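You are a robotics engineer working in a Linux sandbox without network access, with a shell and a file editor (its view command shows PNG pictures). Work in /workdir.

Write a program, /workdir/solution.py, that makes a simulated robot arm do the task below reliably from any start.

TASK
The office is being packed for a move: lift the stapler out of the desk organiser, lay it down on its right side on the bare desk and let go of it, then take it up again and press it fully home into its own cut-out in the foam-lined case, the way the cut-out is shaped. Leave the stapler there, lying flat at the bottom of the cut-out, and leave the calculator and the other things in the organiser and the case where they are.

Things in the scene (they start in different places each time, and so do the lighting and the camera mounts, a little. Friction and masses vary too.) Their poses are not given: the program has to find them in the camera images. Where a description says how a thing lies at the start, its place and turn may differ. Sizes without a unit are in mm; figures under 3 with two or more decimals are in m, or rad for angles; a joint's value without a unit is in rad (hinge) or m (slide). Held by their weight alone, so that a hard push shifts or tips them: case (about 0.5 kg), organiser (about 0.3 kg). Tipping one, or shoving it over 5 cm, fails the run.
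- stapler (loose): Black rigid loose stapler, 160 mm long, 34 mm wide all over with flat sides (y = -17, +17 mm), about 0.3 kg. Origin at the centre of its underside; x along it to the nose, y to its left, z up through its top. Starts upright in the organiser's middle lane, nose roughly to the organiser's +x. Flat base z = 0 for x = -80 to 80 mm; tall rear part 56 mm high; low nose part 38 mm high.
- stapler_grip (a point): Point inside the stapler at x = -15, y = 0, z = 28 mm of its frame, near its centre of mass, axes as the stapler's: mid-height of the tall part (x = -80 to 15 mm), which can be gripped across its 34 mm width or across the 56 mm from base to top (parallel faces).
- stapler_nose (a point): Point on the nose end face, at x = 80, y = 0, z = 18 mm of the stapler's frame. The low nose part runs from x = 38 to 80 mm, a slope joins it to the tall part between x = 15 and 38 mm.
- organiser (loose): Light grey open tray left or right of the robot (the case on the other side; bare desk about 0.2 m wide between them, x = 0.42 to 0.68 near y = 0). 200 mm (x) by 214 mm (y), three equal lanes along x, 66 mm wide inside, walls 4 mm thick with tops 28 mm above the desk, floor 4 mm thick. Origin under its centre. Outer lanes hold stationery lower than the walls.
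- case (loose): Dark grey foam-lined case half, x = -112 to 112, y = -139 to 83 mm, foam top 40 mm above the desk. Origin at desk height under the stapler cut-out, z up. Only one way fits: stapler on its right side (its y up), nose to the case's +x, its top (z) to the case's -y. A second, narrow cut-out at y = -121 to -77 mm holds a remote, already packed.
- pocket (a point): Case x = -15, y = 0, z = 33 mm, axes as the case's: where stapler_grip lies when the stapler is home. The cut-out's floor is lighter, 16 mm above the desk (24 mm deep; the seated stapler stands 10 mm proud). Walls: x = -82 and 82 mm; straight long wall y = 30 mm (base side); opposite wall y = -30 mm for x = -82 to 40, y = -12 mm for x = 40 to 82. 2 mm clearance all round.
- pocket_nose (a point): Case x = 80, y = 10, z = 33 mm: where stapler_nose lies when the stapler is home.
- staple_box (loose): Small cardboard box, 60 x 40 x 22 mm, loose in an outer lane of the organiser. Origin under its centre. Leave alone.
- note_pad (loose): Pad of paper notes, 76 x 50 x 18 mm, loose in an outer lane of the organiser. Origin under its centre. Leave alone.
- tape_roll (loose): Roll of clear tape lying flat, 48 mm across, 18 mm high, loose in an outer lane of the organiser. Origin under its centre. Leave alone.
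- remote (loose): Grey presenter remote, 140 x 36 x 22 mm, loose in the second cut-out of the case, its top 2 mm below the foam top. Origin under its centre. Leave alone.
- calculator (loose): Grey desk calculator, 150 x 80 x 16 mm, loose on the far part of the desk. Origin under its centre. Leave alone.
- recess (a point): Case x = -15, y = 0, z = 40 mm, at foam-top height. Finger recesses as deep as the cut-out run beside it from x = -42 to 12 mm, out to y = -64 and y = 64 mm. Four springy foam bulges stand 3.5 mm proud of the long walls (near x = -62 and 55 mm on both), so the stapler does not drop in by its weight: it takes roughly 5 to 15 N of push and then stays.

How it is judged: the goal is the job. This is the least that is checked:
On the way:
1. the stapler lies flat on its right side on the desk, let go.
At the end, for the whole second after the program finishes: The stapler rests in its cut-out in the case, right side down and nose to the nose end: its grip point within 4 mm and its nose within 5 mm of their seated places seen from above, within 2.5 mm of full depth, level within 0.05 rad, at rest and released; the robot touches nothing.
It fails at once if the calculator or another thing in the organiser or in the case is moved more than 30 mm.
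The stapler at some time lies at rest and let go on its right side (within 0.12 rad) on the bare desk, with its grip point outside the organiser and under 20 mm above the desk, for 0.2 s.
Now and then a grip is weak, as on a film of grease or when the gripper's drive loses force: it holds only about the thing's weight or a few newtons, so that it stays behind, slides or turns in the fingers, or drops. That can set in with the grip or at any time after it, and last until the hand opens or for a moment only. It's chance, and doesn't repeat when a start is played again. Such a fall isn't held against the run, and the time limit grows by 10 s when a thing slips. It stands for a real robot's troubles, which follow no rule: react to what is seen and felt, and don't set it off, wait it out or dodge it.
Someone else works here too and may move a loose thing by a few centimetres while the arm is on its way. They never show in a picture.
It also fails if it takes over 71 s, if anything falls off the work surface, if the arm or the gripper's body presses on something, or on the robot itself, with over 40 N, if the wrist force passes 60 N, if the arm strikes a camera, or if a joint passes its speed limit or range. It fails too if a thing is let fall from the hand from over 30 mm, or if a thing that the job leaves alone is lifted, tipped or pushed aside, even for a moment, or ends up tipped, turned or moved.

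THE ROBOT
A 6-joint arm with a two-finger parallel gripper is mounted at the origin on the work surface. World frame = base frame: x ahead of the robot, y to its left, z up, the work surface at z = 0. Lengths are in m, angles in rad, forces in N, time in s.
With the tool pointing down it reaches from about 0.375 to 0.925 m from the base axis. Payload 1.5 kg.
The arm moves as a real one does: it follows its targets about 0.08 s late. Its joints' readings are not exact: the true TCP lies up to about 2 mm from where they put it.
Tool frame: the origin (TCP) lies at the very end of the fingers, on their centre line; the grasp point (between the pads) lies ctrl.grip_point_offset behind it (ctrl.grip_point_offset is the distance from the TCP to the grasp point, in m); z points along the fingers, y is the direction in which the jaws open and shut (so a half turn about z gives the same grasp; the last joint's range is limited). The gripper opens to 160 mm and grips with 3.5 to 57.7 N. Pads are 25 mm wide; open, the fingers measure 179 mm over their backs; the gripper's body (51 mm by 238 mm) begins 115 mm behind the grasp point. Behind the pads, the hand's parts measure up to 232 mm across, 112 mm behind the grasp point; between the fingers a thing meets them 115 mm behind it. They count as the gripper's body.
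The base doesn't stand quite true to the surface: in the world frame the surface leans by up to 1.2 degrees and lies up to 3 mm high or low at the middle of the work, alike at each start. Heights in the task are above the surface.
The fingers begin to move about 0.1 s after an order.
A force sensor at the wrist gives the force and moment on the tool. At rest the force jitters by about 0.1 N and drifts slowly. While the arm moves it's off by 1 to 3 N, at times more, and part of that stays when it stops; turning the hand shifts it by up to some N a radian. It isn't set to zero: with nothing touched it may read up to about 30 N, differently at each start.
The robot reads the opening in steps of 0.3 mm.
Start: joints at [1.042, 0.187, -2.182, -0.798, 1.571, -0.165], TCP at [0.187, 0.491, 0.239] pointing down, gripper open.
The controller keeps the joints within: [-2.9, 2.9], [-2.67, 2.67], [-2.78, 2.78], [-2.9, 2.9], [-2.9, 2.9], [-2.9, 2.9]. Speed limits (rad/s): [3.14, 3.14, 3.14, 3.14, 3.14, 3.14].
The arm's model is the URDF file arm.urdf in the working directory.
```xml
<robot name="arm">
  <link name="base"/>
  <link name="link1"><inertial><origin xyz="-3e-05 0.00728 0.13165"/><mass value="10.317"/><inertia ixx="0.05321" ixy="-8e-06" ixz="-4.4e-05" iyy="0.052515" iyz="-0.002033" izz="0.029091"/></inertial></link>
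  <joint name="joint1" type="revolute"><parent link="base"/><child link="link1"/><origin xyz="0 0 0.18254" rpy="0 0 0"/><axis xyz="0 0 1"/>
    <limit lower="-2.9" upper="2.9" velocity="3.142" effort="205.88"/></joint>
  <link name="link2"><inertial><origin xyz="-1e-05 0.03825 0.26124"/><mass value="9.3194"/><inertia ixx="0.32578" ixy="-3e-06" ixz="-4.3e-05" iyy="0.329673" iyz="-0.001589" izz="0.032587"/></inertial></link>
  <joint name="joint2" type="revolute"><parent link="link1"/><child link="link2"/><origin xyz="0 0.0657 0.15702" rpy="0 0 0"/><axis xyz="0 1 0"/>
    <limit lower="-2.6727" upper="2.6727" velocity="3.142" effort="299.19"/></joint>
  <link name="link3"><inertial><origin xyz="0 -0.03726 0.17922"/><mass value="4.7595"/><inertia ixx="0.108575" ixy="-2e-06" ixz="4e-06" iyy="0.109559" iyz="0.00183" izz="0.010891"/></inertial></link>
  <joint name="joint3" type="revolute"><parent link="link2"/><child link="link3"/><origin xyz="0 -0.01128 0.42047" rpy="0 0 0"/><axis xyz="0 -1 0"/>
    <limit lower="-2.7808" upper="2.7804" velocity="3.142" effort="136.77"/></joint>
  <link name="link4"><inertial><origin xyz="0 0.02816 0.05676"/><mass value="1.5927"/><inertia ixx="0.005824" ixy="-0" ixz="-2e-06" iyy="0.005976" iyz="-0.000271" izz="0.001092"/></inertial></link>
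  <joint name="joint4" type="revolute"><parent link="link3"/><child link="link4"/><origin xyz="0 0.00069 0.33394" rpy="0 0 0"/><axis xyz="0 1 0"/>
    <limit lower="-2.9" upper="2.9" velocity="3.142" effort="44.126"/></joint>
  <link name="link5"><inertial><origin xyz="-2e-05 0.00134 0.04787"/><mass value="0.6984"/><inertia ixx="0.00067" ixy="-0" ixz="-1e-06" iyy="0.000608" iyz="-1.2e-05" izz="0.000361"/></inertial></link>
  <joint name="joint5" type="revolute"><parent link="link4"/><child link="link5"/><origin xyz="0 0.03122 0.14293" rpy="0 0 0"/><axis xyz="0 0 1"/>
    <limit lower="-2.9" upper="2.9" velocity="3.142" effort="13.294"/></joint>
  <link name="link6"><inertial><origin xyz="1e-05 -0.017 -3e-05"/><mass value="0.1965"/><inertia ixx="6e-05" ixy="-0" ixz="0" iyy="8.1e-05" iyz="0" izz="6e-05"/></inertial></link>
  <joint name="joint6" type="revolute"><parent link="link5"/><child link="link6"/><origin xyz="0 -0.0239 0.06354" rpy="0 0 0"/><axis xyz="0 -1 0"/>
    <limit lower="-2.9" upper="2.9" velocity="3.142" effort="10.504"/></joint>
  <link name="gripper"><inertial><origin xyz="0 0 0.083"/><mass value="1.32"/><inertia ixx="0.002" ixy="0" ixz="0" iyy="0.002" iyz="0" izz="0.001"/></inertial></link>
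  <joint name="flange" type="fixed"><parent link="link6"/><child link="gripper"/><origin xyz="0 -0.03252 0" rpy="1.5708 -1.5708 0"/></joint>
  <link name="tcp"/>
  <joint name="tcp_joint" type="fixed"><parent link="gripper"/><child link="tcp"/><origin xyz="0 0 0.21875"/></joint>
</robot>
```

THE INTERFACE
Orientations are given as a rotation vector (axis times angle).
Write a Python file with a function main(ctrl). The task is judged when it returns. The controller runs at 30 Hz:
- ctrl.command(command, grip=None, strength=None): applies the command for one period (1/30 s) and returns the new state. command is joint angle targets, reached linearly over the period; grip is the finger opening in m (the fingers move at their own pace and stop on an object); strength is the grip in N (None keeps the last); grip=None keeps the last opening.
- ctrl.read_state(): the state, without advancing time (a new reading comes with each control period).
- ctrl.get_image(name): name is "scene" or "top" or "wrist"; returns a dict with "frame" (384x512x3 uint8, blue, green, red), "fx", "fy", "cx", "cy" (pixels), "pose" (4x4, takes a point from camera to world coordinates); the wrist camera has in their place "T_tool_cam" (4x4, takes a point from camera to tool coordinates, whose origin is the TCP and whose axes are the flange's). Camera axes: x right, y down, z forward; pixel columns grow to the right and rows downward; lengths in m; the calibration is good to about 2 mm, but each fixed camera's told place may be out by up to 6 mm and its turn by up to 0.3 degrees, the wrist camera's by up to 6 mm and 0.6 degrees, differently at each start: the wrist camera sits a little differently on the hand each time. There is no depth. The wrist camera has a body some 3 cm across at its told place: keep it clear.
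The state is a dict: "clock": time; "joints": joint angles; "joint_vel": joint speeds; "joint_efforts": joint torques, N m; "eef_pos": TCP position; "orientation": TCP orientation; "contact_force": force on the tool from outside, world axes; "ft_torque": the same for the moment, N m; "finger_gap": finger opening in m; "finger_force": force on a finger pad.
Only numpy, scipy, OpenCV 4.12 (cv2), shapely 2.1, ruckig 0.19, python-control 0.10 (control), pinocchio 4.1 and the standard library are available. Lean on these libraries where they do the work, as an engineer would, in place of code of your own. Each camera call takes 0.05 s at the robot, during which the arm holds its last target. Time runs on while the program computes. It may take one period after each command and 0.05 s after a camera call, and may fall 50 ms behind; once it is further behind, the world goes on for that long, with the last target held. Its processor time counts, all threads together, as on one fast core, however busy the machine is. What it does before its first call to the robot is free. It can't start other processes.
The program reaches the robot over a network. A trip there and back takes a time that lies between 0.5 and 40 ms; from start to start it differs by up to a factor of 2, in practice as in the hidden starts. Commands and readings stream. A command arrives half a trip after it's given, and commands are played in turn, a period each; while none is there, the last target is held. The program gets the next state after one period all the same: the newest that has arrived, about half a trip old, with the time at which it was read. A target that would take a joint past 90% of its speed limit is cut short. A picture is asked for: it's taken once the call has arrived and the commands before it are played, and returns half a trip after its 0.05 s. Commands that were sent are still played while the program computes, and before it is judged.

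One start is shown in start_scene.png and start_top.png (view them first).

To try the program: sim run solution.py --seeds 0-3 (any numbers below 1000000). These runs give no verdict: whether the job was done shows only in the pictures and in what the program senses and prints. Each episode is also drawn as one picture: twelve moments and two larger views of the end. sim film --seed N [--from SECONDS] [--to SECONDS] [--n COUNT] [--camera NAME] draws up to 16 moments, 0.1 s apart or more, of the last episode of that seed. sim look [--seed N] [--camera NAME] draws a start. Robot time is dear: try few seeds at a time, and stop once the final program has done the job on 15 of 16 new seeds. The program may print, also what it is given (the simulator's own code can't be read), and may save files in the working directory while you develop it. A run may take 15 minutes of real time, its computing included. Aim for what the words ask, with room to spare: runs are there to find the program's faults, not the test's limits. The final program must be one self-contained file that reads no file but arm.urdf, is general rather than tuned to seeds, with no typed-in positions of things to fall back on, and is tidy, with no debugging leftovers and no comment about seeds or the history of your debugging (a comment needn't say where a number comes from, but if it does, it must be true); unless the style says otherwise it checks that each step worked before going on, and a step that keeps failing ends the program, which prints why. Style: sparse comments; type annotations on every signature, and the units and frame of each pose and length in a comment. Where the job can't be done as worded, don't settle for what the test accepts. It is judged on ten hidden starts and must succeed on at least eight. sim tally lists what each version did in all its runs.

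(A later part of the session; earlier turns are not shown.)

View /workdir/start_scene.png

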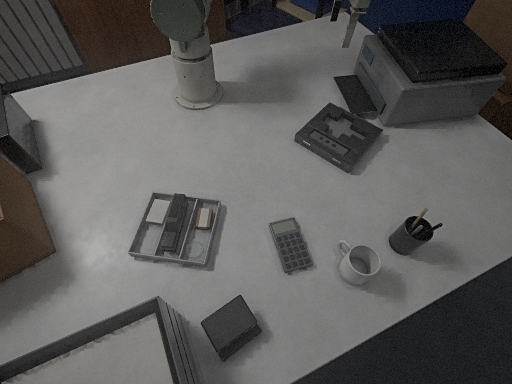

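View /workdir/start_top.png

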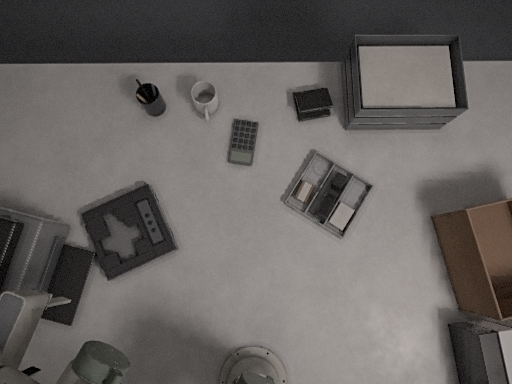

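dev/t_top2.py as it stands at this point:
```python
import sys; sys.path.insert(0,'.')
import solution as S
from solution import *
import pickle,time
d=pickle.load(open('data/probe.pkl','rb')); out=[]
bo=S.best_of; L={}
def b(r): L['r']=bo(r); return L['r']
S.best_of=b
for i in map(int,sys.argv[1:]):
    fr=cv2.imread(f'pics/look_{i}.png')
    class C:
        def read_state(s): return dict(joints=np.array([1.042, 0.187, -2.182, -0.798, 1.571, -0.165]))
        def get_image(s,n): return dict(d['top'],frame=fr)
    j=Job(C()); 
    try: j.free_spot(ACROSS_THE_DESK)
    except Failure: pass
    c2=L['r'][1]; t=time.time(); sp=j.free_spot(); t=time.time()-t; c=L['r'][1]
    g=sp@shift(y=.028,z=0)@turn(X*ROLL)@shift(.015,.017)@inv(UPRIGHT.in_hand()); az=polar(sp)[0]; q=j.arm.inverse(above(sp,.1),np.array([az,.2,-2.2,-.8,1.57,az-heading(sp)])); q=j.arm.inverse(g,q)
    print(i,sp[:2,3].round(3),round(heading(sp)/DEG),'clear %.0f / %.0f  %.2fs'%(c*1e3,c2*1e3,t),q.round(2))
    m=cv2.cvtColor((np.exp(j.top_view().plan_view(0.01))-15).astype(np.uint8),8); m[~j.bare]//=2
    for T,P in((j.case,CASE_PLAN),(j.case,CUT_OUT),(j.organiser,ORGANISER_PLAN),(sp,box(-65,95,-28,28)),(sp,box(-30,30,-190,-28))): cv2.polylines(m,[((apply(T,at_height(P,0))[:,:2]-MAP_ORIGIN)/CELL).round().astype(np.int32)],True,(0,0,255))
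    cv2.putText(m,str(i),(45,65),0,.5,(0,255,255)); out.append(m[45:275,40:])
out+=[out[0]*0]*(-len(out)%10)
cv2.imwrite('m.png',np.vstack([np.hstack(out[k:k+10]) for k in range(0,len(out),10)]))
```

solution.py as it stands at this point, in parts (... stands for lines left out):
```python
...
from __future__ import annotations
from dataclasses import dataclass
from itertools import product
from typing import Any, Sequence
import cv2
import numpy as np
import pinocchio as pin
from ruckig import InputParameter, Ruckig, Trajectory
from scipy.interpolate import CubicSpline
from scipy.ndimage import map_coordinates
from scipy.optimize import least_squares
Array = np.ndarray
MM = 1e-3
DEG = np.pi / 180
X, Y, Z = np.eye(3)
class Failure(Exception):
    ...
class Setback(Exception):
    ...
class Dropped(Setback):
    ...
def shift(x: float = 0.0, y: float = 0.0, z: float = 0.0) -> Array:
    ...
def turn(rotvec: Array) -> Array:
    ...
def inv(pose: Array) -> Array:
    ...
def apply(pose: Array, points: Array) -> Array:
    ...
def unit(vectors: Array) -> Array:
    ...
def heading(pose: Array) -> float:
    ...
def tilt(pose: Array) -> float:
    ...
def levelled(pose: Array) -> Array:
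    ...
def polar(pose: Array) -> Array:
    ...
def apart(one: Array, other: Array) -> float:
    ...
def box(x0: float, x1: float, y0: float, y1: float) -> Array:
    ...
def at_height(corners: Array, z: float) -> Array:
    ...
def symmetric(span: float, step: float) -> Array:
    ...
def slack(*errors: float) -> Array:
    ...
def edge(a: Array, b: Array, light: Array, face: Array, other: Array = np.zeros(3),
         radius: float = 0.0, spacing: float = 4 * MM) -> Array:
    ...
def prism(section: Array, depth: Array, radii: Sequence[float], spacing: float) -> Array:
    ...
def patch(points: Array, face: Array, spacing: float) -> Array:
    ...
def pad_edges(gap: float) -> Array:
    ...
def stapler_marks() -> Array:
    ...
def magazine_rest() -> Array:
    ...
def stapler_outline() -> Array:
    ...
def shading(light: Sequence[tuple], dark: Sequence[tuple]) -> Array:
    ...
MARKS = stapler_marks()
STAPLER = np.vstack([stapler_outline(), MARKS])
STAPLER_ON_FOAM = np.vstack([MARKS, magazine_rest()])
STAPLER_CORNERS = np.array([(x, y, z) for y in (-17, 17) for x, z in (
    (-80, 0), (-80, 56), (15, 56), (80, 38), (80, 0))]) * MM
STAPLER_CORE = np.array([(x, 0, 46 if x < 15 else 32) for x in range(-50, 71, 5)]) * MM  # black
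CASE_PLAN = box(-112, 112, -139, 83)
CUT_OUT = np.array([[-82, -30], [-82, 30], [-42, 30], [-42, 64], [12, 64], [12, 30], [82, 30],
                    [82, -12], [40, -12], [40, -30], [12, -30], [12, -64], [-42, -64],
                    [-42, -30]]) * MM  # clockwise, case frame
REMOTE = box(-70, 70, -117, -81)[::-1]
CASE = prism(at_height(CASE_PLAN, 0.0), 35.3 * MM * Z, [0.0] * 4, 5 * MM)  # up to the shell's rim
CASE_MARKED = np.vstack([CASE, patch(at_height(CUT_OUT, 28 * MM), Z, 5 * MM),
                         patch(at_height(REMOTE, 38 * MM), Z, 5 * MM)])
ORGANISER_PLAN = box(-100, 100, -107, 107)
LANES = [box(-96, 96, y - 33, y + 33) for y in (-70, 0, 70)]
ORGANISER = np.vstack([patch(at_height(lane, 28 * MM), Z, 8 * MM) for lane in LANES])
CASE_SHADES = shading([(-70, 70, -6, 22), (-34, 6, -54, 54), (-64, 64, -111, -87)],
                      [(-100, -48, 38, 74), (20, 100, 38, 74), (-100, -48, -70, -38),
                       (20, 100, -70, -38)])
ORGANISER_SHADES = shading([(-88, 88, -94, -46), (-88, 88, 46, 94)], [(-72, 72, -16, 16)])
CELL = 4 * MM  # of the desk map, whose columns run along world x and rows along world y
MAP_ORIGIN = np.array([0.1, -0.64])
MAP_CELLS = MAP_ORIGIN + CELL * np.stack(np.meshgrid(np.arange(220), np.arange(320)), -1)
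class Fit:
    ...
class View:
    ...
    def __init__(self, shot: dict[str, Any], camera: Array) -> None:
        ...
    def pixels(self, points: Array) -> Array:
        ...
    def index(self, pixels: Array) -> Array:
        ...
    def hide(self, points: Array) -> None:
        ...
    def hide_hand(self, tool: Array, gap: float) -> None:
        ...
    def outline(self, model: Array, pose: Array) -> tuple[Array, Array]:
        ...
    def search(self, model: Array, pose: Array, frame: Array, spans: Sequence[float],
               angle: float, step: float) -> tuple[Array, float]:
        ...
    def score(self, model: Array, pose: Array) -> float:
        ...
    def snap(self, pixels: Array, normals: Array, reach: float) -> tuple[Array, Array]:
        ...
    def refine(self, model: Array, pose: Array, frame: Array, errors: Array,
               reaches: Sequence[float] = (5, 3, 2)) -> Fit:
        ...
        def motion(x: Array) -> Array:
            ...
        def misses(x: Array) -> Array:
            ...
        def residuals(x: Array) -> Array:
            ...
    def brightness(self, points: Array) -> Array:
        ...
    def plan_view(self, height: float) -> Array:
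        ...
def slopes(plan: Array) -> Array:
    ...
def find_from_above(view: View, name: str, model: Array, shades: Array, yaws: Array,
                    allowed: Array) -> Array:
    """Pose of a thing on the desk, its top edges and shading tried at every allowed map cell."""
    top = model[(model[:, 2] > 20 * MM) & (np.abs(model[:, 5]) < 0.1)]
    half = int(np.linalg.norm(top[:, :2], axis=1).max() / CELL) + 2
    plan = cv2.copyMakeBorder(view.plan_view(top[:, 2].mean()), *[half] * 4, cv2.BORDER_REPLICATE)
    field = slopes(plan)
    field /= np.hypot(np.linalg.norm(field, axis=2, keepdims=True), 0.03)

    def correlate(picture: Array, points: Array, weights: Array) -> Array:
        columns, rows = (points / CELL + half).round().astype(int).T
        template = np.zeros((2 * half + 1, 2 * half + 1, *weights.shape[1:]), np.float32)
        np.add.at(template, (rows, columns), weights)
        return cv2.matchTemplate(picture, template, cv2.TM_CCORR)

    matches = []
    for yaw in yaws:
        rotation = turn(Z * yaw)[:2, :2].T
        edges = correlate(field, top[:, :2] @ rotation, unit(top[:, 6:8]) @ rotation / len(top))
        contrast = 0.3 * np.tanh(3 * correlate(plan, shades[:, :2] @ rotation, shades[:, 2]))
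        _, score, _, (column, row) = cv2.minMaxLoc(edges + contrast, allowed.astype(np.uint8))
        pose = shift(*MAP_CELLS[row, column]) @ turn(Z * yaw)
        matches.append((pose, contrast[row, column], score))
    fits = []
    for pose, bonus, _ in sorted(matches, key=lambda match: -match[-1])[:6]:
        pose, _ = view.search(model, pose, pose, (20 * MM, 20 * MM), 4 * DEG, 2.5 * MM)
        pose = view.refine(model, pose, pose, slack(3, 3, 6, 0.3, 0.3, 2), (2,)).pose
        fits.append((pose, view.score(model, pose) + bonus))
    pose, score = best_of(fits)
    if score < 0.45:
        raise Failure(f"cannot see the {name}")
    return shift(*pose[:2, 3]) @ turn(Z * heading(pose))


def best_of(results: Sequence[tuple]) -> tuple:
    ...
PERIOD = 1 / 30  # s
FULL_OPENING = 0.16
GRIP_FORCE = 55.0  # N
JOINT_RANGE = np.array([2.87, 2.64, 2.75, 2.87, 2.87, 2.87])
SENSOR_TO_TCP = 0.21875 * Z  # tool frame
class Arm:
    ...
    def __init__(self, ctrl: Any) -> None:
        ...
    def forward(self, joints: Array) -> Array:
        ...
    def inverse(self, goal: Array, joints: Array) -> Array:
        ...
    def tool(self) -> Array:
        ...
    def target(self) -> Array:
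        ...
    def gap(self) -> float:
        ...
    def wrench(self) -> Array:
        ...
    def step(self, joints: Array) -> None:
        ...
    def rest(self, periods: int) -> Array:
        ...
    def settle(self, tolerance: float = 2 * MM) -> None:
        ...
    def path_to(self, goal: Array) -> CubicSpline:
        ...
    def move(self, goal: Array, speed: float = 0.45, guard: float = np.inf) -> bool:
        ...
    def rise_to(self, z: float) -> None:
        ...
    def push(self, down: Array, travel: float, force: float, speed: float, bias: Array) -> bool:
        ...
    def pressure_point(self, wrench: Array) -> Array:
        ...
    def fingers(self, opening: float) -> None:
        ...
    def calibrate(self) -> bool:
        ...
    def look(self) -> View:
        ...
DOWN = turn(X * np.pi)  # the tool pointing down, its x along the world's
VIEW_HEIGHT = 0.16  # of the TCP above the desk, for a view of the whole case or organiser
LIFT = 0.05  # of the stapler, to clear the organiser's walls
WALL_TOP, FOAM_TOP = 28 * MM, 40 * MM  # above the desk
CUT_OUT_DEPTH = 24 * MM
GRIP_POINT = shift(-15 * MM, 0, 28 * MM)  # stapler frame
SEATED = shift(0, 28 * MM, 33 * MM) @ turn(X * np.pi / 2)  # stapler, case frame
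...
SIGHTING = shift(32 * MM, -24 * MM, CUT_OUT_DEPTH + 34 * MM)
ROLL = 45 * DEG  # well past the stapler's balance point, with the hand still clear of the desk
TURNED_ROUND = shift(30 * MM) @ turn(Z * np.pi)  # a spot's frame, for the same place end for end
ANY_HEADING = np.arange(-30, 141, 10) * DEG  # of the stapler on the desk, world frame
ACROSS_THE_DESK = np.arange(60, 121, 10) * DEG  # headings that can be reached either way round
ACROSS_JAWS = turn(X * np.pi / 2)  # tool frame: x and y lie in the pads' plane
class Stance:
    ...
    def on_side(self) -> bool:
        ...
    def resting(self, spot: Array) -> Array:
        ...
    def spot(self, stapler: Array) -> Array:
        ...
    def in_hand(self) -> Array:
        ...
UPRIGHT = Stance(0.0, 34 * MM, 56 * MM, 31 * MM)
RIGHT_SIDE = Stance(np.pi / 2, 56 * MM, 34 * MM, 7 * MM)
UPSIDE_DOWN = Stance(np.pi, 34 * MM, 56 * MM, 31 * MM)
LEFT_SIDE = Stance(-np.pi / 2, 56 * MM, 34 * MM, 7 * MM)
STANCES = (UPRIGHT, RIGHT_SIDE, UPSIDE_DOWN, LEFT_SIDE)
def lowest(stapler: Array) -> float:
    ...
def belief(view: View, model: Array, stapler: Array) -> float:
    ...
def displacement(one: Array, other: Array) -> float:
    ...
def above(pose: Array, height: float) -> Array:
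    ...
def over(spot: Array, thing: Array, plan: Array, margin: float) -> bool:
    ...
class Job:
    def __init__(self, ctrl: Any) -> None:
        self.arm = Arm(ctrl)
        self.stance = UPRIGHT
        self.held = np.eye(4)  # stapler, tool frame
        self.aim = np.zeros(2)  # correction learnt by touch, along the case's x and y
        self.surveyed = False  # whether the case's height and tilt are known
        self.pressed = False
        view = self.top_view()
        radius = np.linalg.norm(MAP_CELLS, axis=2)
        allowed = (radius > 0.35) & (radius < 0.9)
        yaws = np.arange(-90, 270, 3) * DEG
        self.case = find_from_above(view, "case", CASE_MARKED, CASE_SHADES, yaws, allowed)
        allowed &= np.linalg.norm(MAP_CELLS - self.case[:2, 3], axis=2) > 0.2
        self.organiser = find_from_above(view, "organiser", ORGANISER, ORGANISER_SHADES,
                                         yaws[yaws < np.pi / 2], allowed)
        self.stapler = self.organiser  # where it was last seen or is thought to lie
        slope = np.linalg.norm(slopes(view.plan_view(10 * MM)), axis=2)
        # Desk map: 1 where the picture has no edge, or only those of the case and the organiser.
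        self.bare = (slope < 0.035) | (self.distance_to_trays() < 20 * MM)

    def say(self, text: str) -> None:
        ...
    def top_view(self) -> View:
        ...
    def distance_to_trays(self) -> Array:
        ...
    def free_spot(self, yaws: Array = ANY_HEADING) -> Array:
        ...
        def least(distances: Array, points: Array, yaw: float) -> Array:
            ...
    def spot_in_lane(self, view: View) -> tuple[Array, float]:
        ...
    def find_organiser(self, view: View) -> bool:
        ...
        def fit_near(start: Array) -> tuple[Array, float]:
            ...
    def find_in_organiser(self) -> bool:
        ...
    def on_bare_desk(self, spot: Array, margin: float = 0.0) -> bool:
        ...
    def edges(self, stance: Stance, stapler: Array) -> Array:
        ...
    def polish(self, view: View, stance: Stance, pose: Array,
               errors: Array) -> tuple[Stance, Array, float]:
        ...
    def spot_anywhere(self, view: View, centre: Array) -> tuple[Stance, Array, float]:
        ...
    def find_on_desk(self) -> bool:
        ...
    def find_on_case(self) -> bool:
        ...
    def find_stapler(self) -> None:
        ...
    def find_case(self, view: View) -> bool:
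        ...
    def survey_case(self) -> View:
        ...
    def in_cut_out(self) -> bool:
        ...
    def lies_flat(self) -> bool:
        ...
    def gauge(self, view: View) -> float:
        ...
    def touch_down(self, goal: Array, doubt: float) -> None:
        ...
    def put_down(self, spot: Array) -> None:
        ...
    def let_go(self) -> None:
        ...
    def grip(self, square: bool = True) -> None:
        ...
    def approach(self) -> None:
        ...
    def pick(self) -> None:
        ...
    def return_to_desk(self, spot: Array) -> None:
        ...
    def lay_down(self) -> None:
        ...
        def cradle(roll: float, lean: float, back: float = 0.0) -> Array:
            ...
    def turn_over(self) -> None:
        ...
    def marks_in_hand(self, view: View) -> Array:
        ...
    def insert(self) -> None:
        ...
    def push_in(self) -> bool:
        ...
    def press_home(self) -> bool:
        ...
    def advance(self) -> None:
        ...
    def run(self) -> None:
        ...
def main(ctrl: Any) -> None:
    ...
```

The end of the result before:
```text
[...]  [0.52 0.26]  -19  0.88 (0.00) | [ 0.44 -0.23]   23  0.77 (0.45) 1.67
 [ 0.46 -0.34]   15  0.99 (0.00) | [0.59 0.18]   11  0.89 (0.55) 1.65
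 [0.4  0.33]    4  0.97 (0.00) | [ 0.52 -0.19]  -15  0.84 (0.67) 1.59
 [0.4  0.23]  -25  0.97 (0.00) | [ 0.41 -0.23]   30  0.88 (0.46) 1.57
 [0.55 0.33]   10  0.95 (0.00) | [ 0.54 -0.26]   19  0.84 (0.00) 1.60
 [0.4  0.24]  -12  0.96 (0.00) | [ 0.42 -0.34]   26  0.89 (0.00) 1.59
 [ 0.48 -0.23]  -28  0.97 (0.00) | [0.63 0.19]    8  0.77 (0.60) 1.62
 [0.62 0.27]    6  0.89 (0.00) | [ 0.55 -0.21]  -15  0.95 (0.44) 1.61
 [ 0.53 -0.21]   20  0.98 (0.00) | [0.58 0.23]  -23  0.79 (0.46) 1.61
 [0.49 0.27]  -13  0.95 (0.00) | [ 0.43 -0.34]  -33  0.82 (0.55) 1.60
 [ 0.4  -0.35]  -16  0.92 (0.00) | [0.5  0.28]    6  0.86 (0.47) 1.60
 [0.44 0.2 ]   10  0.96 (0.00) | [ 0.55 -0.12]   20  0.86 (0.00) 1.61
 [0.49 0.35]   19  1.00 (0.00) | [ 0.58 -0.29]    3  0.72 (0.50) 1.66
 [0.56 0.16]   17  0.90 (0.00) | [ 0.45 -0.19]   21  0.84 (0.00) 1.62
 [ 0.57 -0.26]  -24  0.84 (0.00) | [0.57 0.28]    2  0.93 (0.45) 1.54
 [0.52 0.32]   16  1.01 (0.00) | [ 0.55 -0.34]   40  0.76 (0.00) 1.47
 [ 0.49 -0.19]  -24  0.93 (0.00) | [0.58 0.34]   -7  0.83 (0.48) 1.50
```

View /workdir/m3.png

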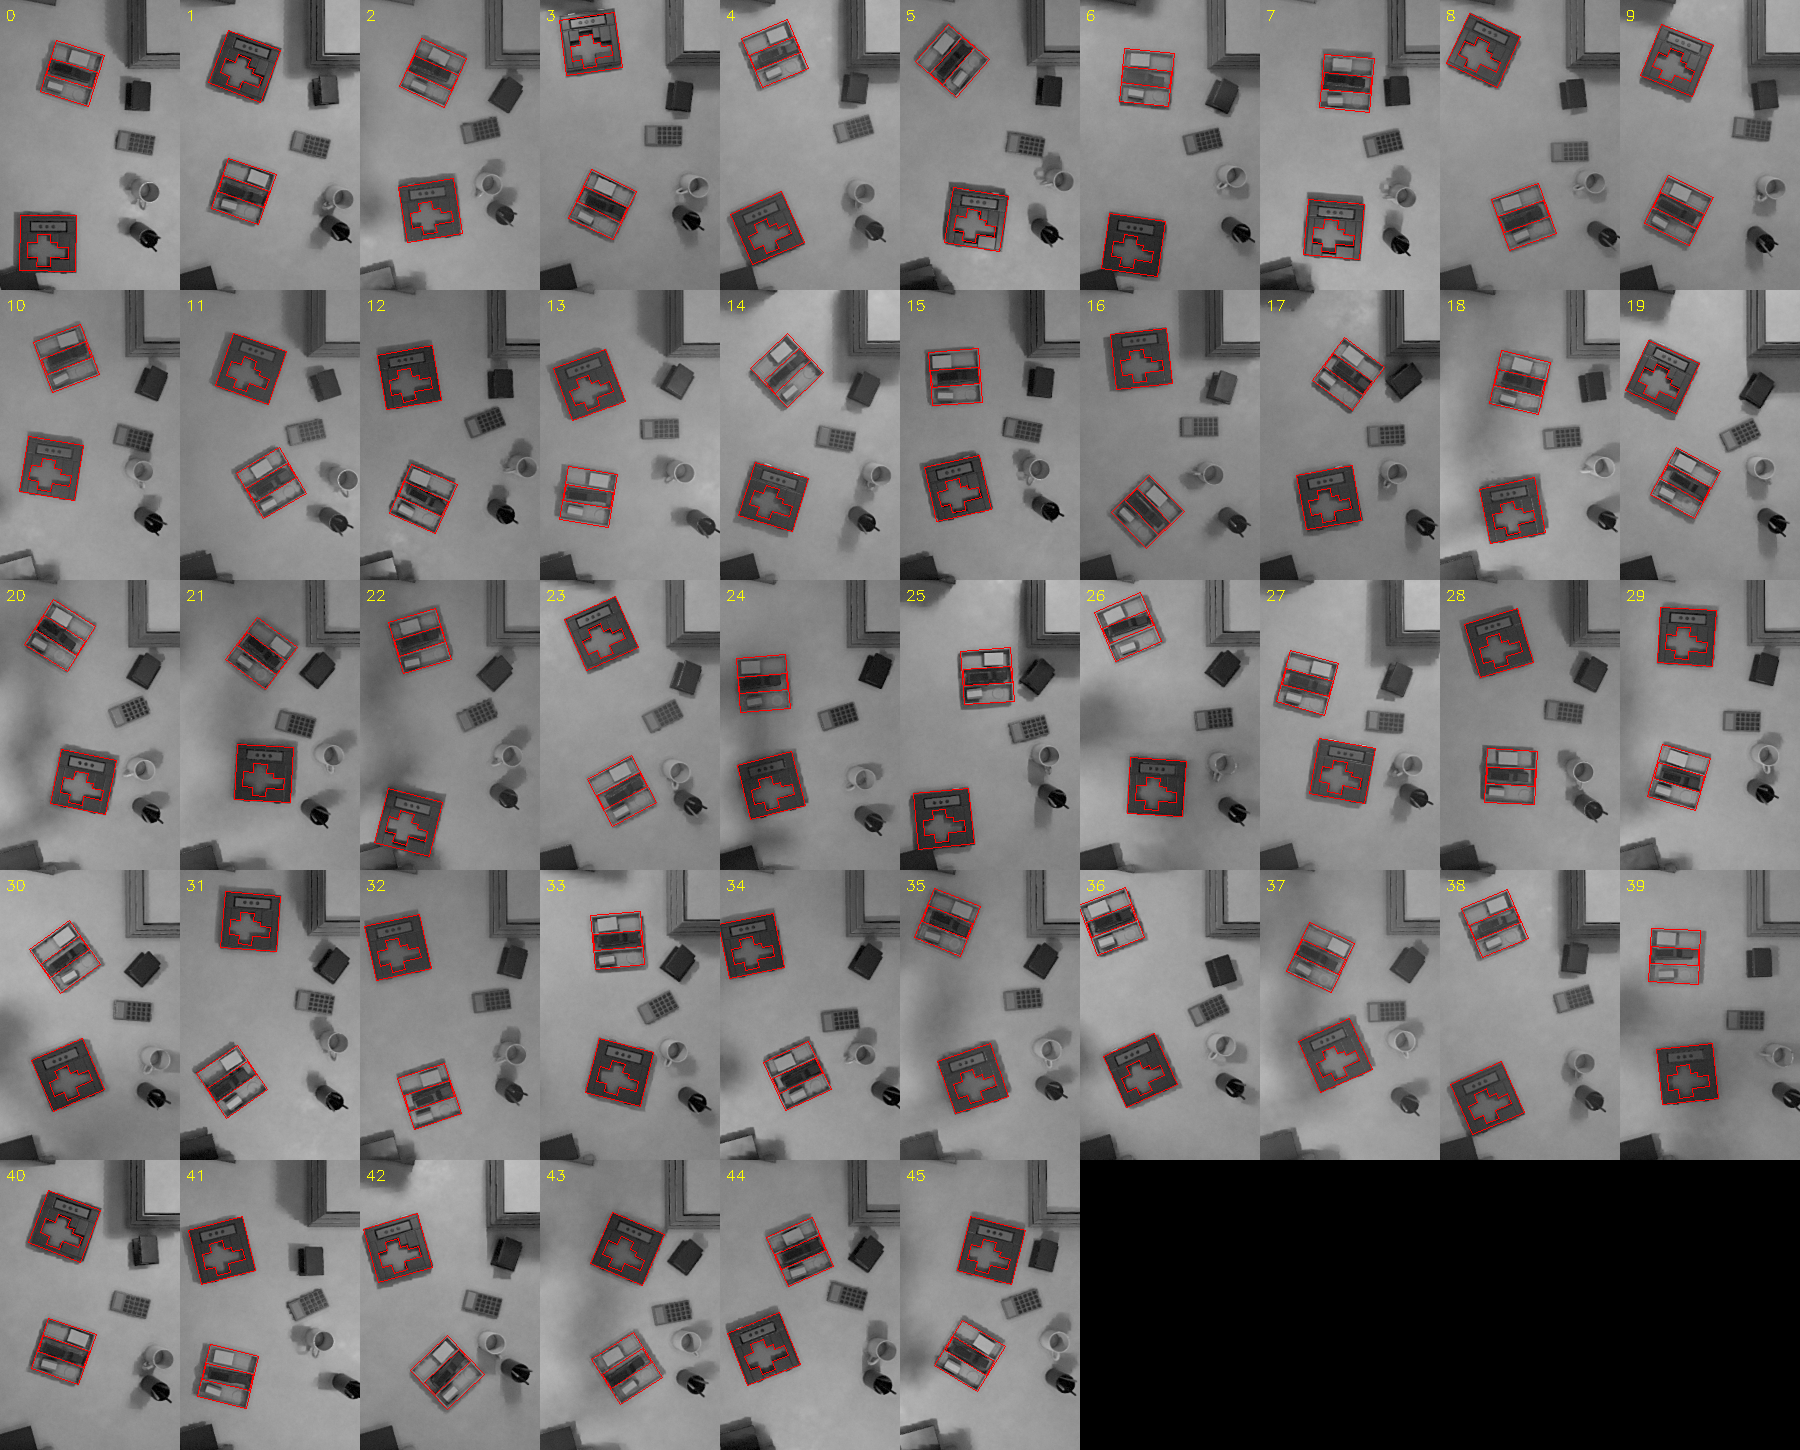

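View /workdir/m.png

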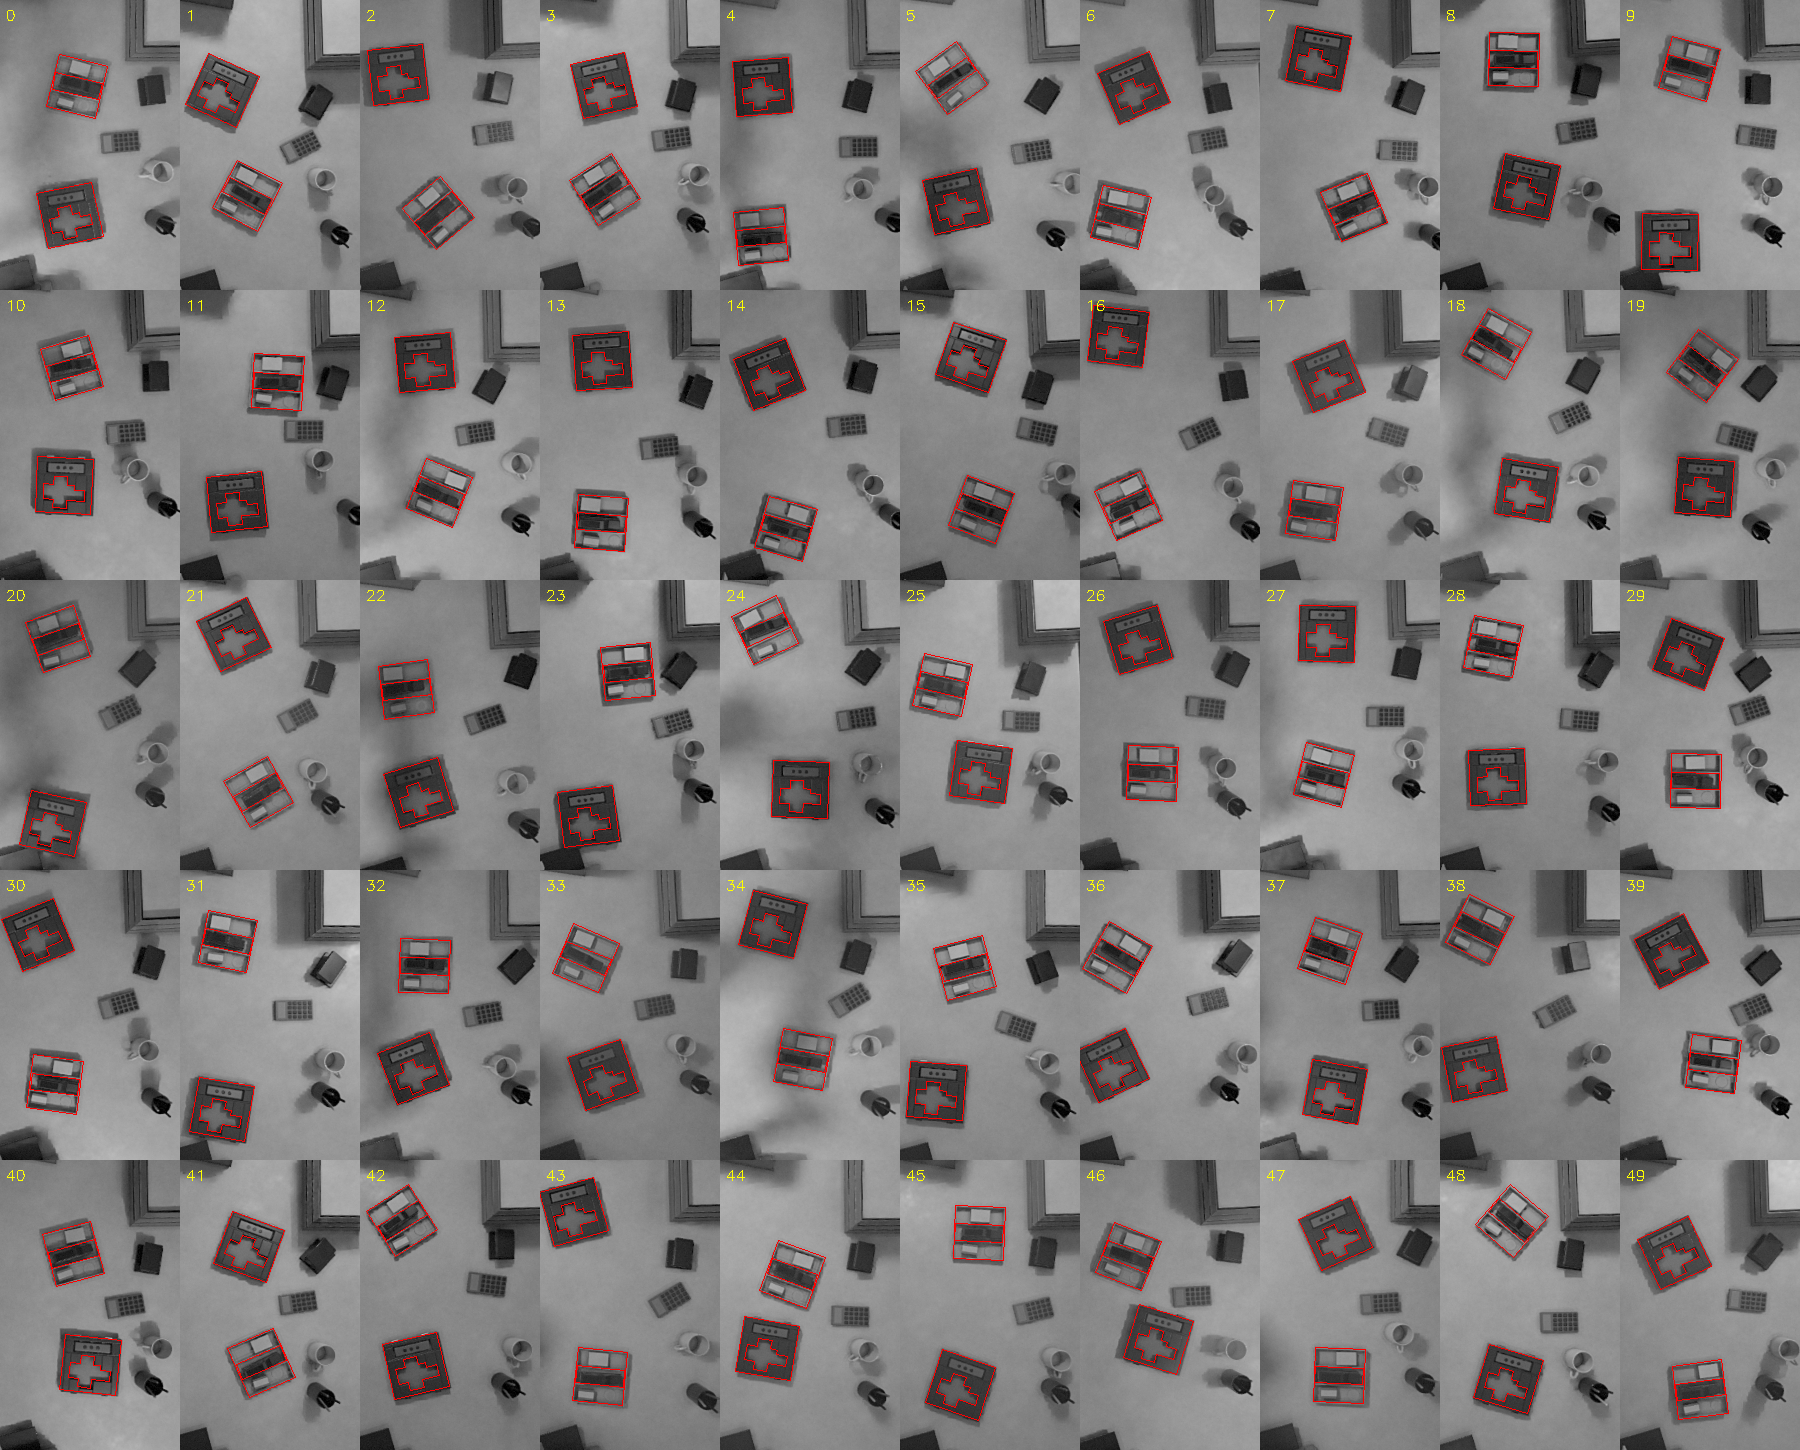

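```bash
cd /workdir && cat > /tmp/e.py <<'EOF'
exec(open('dev/ed.py').read())
rep('''        allowed &= np.linalg.norm(MAP_CELLS - self.case[:2, 3], axis=2) > 0.2
''','''        allowed &= np.linalg.norm(MAP_CELLS - self.case[:2, 3], axis=2) > 0.2
        allowed &= MAP_CELLS[..., 1] * self.case[1, 3] < 0  # the organiser is on the other side
''')
rep('-match[-1])[:6]','-match[-1])[:8]')
save()
EOF
python3 /tmp/e.py; awk 'length>100{print FNR}' solution.py; python3 dev/t_top2.py $(seq 67 106) | cut -c1-90
```

View /workdir/m.png

```bash
cd /workdir && sim run dev/run.py --seeds 105
```

```text
67 [ 0.412 -0.056] -10 clear 35 / 27  0.15s [-0.74  0.71 -2.49 -1.14  2.21 -0.73]
68 [0.444 0.04 ] 0 clear 49 / 50  0.16s [-0.49  0.74 -2.44 -1.18  2.25 -0.64]
69 [ 0.412 -0.008] 60 clear 51 / 51  0.15s [-0.32  0.67 -1.98 -0.31  1.71 -1.43]
70 [0.5 0. ] 60 clear 52 / 52  0.15s [-0.27  0.79 -1.69 -0.14  1.75 -1.39]
71 [0.46  0.024] 50 clear 52 / 53  0.14s [-0.29  0.72 -1.9  -0.3   1.85 -1.28]
72 [ 0.484 -0.008] 70 clear 54 / 54  0.15s [-0.24  0.78 -1.7  -0.13  1.65 -1.49]
73 [ 0.5   -0.008] 50 clear 56 / 53  0.15s [-0.32  0.78 -1.74 -0.2   1.83 -1.3 ]
74 [0.516 0.016] 120 clear 51 / 51  0.14s [ 0.03  0.82 -1.65 -0.18  1.23 -1.94]
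75 [ 0.468 -0.072] 60 clear 54 / 54  0.15s [-0.39  0.76 -1.74 -0.16  1.67 -1.47]
76 [ 0.444 -0.008] -10 clear 44 / 52  0.14s [-0.61  0.78 -2.49 -1.3   2.27 -0.58]
77 [0.492 0.   ] 40 clear 51 / 51  0.15s [-0.36  0.74 -1.85 -0.31  1.93 -1.19]
78 [0.5 0. ] 40 clear 51 / 52  0.14s [-0.35  0.75 -1.82 -0.29  1.93 -1.19]
79 [ 0.284 -0.296] -10 clear 30 / 10  0.15s [-1.24  0.64 -2.13 -0.49  1.92 -1.2 ]
80 [0.46  0.096] 60 clear 53 / 53  0.14s [-0.13  0.73 -1.86 -0.27  1.85 -1.28]
81 [ 0.5   -0.032] 60 clear 52 / 52  0.15s [-0.31  0.8  -1.67 -0.12  1.72 -1.42]
82 [0.3   0.296] 130 clear 49 / 34  0.15s [ 0.61  0.7  -1.89 -0.24  1.51 -1.63]
83 [ 0.46  -0.088] 60 clear 50 / 50  0.16s [-0.42  0.76 -1.76 -0.16  1.65 -1.49]
84 [ 0.516 -0.088] 60 clear 54 / 54  0.15s [-0.38  0.84 -1.56 -0.05  1.67 -1.47]
85 [ 0.468 -0.056] 70 clear 50 / 50  0.15s [-0.32  0.77 -1.73 -0.14  1.59 -1.55]
86 [ 0.46  -0.064] 110 clear 50 / 50  0.17s [-0.14  0.75 -1.83 -0.29  1.23 -1.93]
87 [0.5 0. ] 30 clear 60 / 52  0.15s [-0.4   0.74 -1.91 -0.41  2.01 -1.08]
88 [0.5 0. ] 140 clear 52 / 52  0.15s [ 0.08  0.77 -1.87 -0.46  1.04 -2.19]
89 [ 0.284 -0.296] 50 clear 42 / 18  0.14s [-0.92  0.69 -1.94 -0.29  1.41 -1.73]
90 [0.412 0.008] 80 clear 36 / 36  0.14s [-0.19  0.69 -1.93 -0.26  1.56 -1.58]
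91 [ 0.516 -0.088] 50 clear 51 / 50  0.15s [-0.43  0.83 -1.6  -0.09  1.76 -1.38]
92 [0.516 0.056] 140 clear 45 / 33  0.15s [ 0.16  0.8  -1.75 -0.33  1.09 -2.12]
93 [0.532 0.   ] 30 clear 53 / 49  0.15s [-0.38  0.78 -1.81 -0.35  2.03 -1.06]
94 [0.46 0.  ] 120 clear 50 / 50  0.15s [ 0.    0.74 -1.85 -0.31  1.21 -1.96]
95 [ 0.492 -0.04 ] 50 clear 50 / 54  0.15s [-0.37  0.77 -1.74 -0.18  1.8  -1.34]
96 [0.372 0.28 ] 130 clear 54 / 50  0.15s [ 0.52  0.77 -1.74 -0.16  1.45 -1.69]
97 [0.42  0.016] 90 clear 40 / 40  0.15s [-0.12  0.7  -1.9  -0.25  1.49 -1.65]
98 [0.34  0.296] 140 clear 49 / 44  0.16s [ 0.62  0.74 -1.8  -0.21  1.39 -1.75]
99 [ 0.468 -0.032] 50 clear 56 / 50  0.15s [-0.38  0.74 -1.83 -0.24  1.8  -1.34]
100 [0.5 0. ] 50 clear 71 / 53  0.17s [-0.31  0.77 -1.75 -0.2   1.84 -1.29]
101 [ 0.356 -0.296] 70 clear 50 / 50  0.15s [-0.74  0.75 -1.79 -0.23  1.3  -1.85]
102 [0.5   0.016] 60 clear 52 / 52  0.16s [-0.24  0.79 -1.7  -0.15  1.77 -1.37]
103 [0.316 0.296] 130 clear 51 / 51  0.16s [ 0.59  0.72 -1.85 -0.22  1.5  -1.64]
104 [ 0.46  -0.024] 130 clear 50 / 46  0.15s [ 0.01  0.73 -1.94 -0.45  1.1  -2.1 ]
105 [0.5 0. ] 60 clear 70 / 70  0.15s [-0.27  0.79 -1.69 -0.14  1.75 -1.39]
106 [0.46  0.088] 50 clear 53 / 53  0.15s [-0.19  0.71 -1.93 -0.36  1.92 -1.19]
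```

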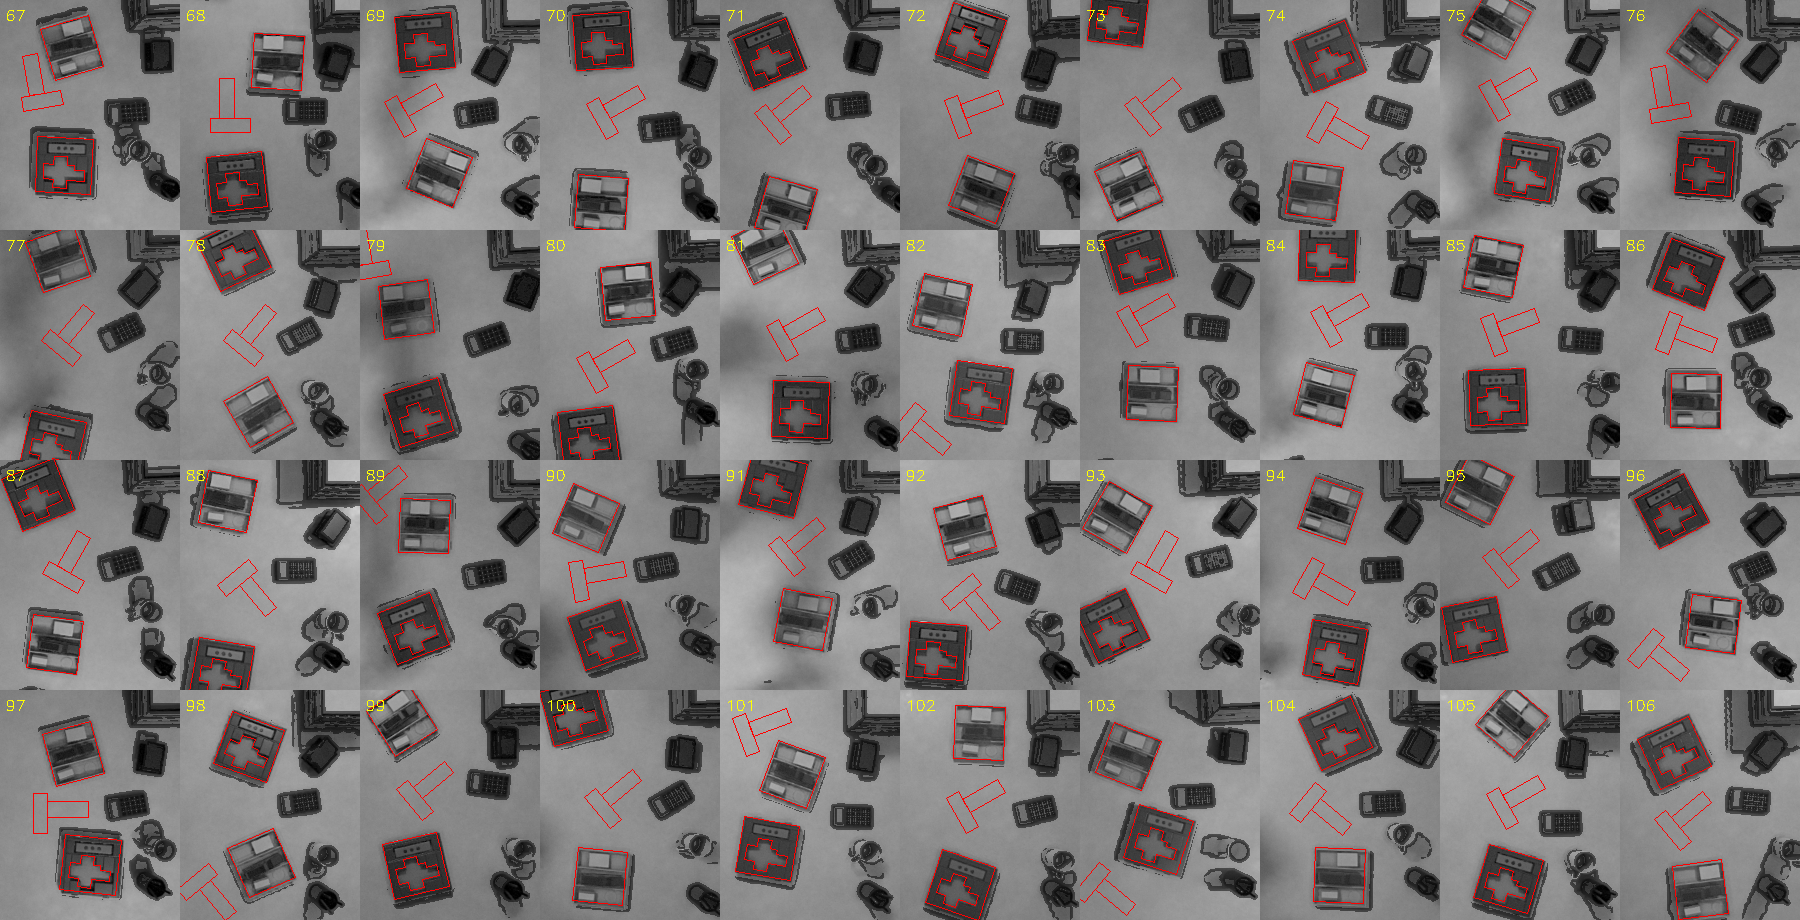

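```text
seed 105: ran (43.6 s, 3.16 s of it while the program computed)
  peaks (forces smoothed over 0.04 s; joint_speed as a share of its limit): {'wrist_N': 25.15, 'joint_speed': 0.45}
  printed:
       [0.0 calibrate] 66.2 -5.3 -197.2 -12.3 0.1 90.6 0.97
       [3.4 find_case] 443.2 414.3 6.8 0.8 -0.5 -0.1 0.57 True
       [6.0 spot_in_lane] 538.5 -295.3 1.3 0.7 -0.7 14.8 | 0.77 | org 544.4 -294.4 -2.6 0.7 -0.7 17.1
       [6.0 find_stapler] 0.0 524.0 -299.1 1.1 0.7 -0.7 14.8
       [10.4 gauge] 14.6 -0.2 31.1 -180.0 -0.3 0.0 d=0.7 sc 0.40 F=55
       [10.4 pick] 
       [10.4 free_spot] 492.0 0.0 0.0 0.0 0.0 60.0
       [12.6 gauge] 14.8 -0.2 30.5 180.0 -0.3 0.1 d=0.6 sc 0.53 F=55
       [19.6 lay_down] 
       [21.1 find_stapler] 1.6 488.0 2.2 1.4 0.4 -0.0 58.9
       [25.2 gauge] 15.0 -28.4 -10.2 -90.0 0.3 -0.0 d=0.8 sc 0.55 F=55
       [25.2 pick] 
     25.3 s: took the stapler up from its right side on the desk
       [25.4 marks_in_hand] 14.9 -28.4 -10.2 -90.0 0.3 -0.0 1.00
       [28.2 marks_in_hand] 15.1 -28.5 -10.2 -90.0 0.3 0.1 1.00
       [28.2 find_case] 443.4 413.8 7.0 0.8 -0.4 -0.2 0.93 True
       [32.4 push_in] -1.7 -0.3 -0.4 0.1 -0.1 0.1
       [33.5 insert] 
       [34.5 find_case] 442.8 413.7 6.4 0.8 -0.4 -0.2 0.90 True
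       [34.5 find_on_case] -2.2 0.1 -1.1 -0.0 0.7 -0.0 (True, [0.99, 0.98, 0.89, 0.99, 0.85])
       [34.5 find_stapler] 1.6 425.7 413.7 21.3 0.8 0.2 -0.2
     40.8 s: pressed: the ends stand [0.5 0.3] mm above home
       [42.0 find_case] 443.1 413.9 6.6 0.8 -0.4 -0.2 0.90 True
       [42.0 find_on_case] -2.4 0.1 -1.5 -0.0 0.7 -0.0 (True, [0.99, 0.99, 0.88, 0.99, 0.85])
       [42.0 find_stapler] 1.6 425.7 413.8 21.2 0.8 0.3 -0.2
     42.1 s: the stapler is home
    data/run_4980.pkl
seed 105 drawn, picture: /workdir/pics/film_67_105.png
1 run
```

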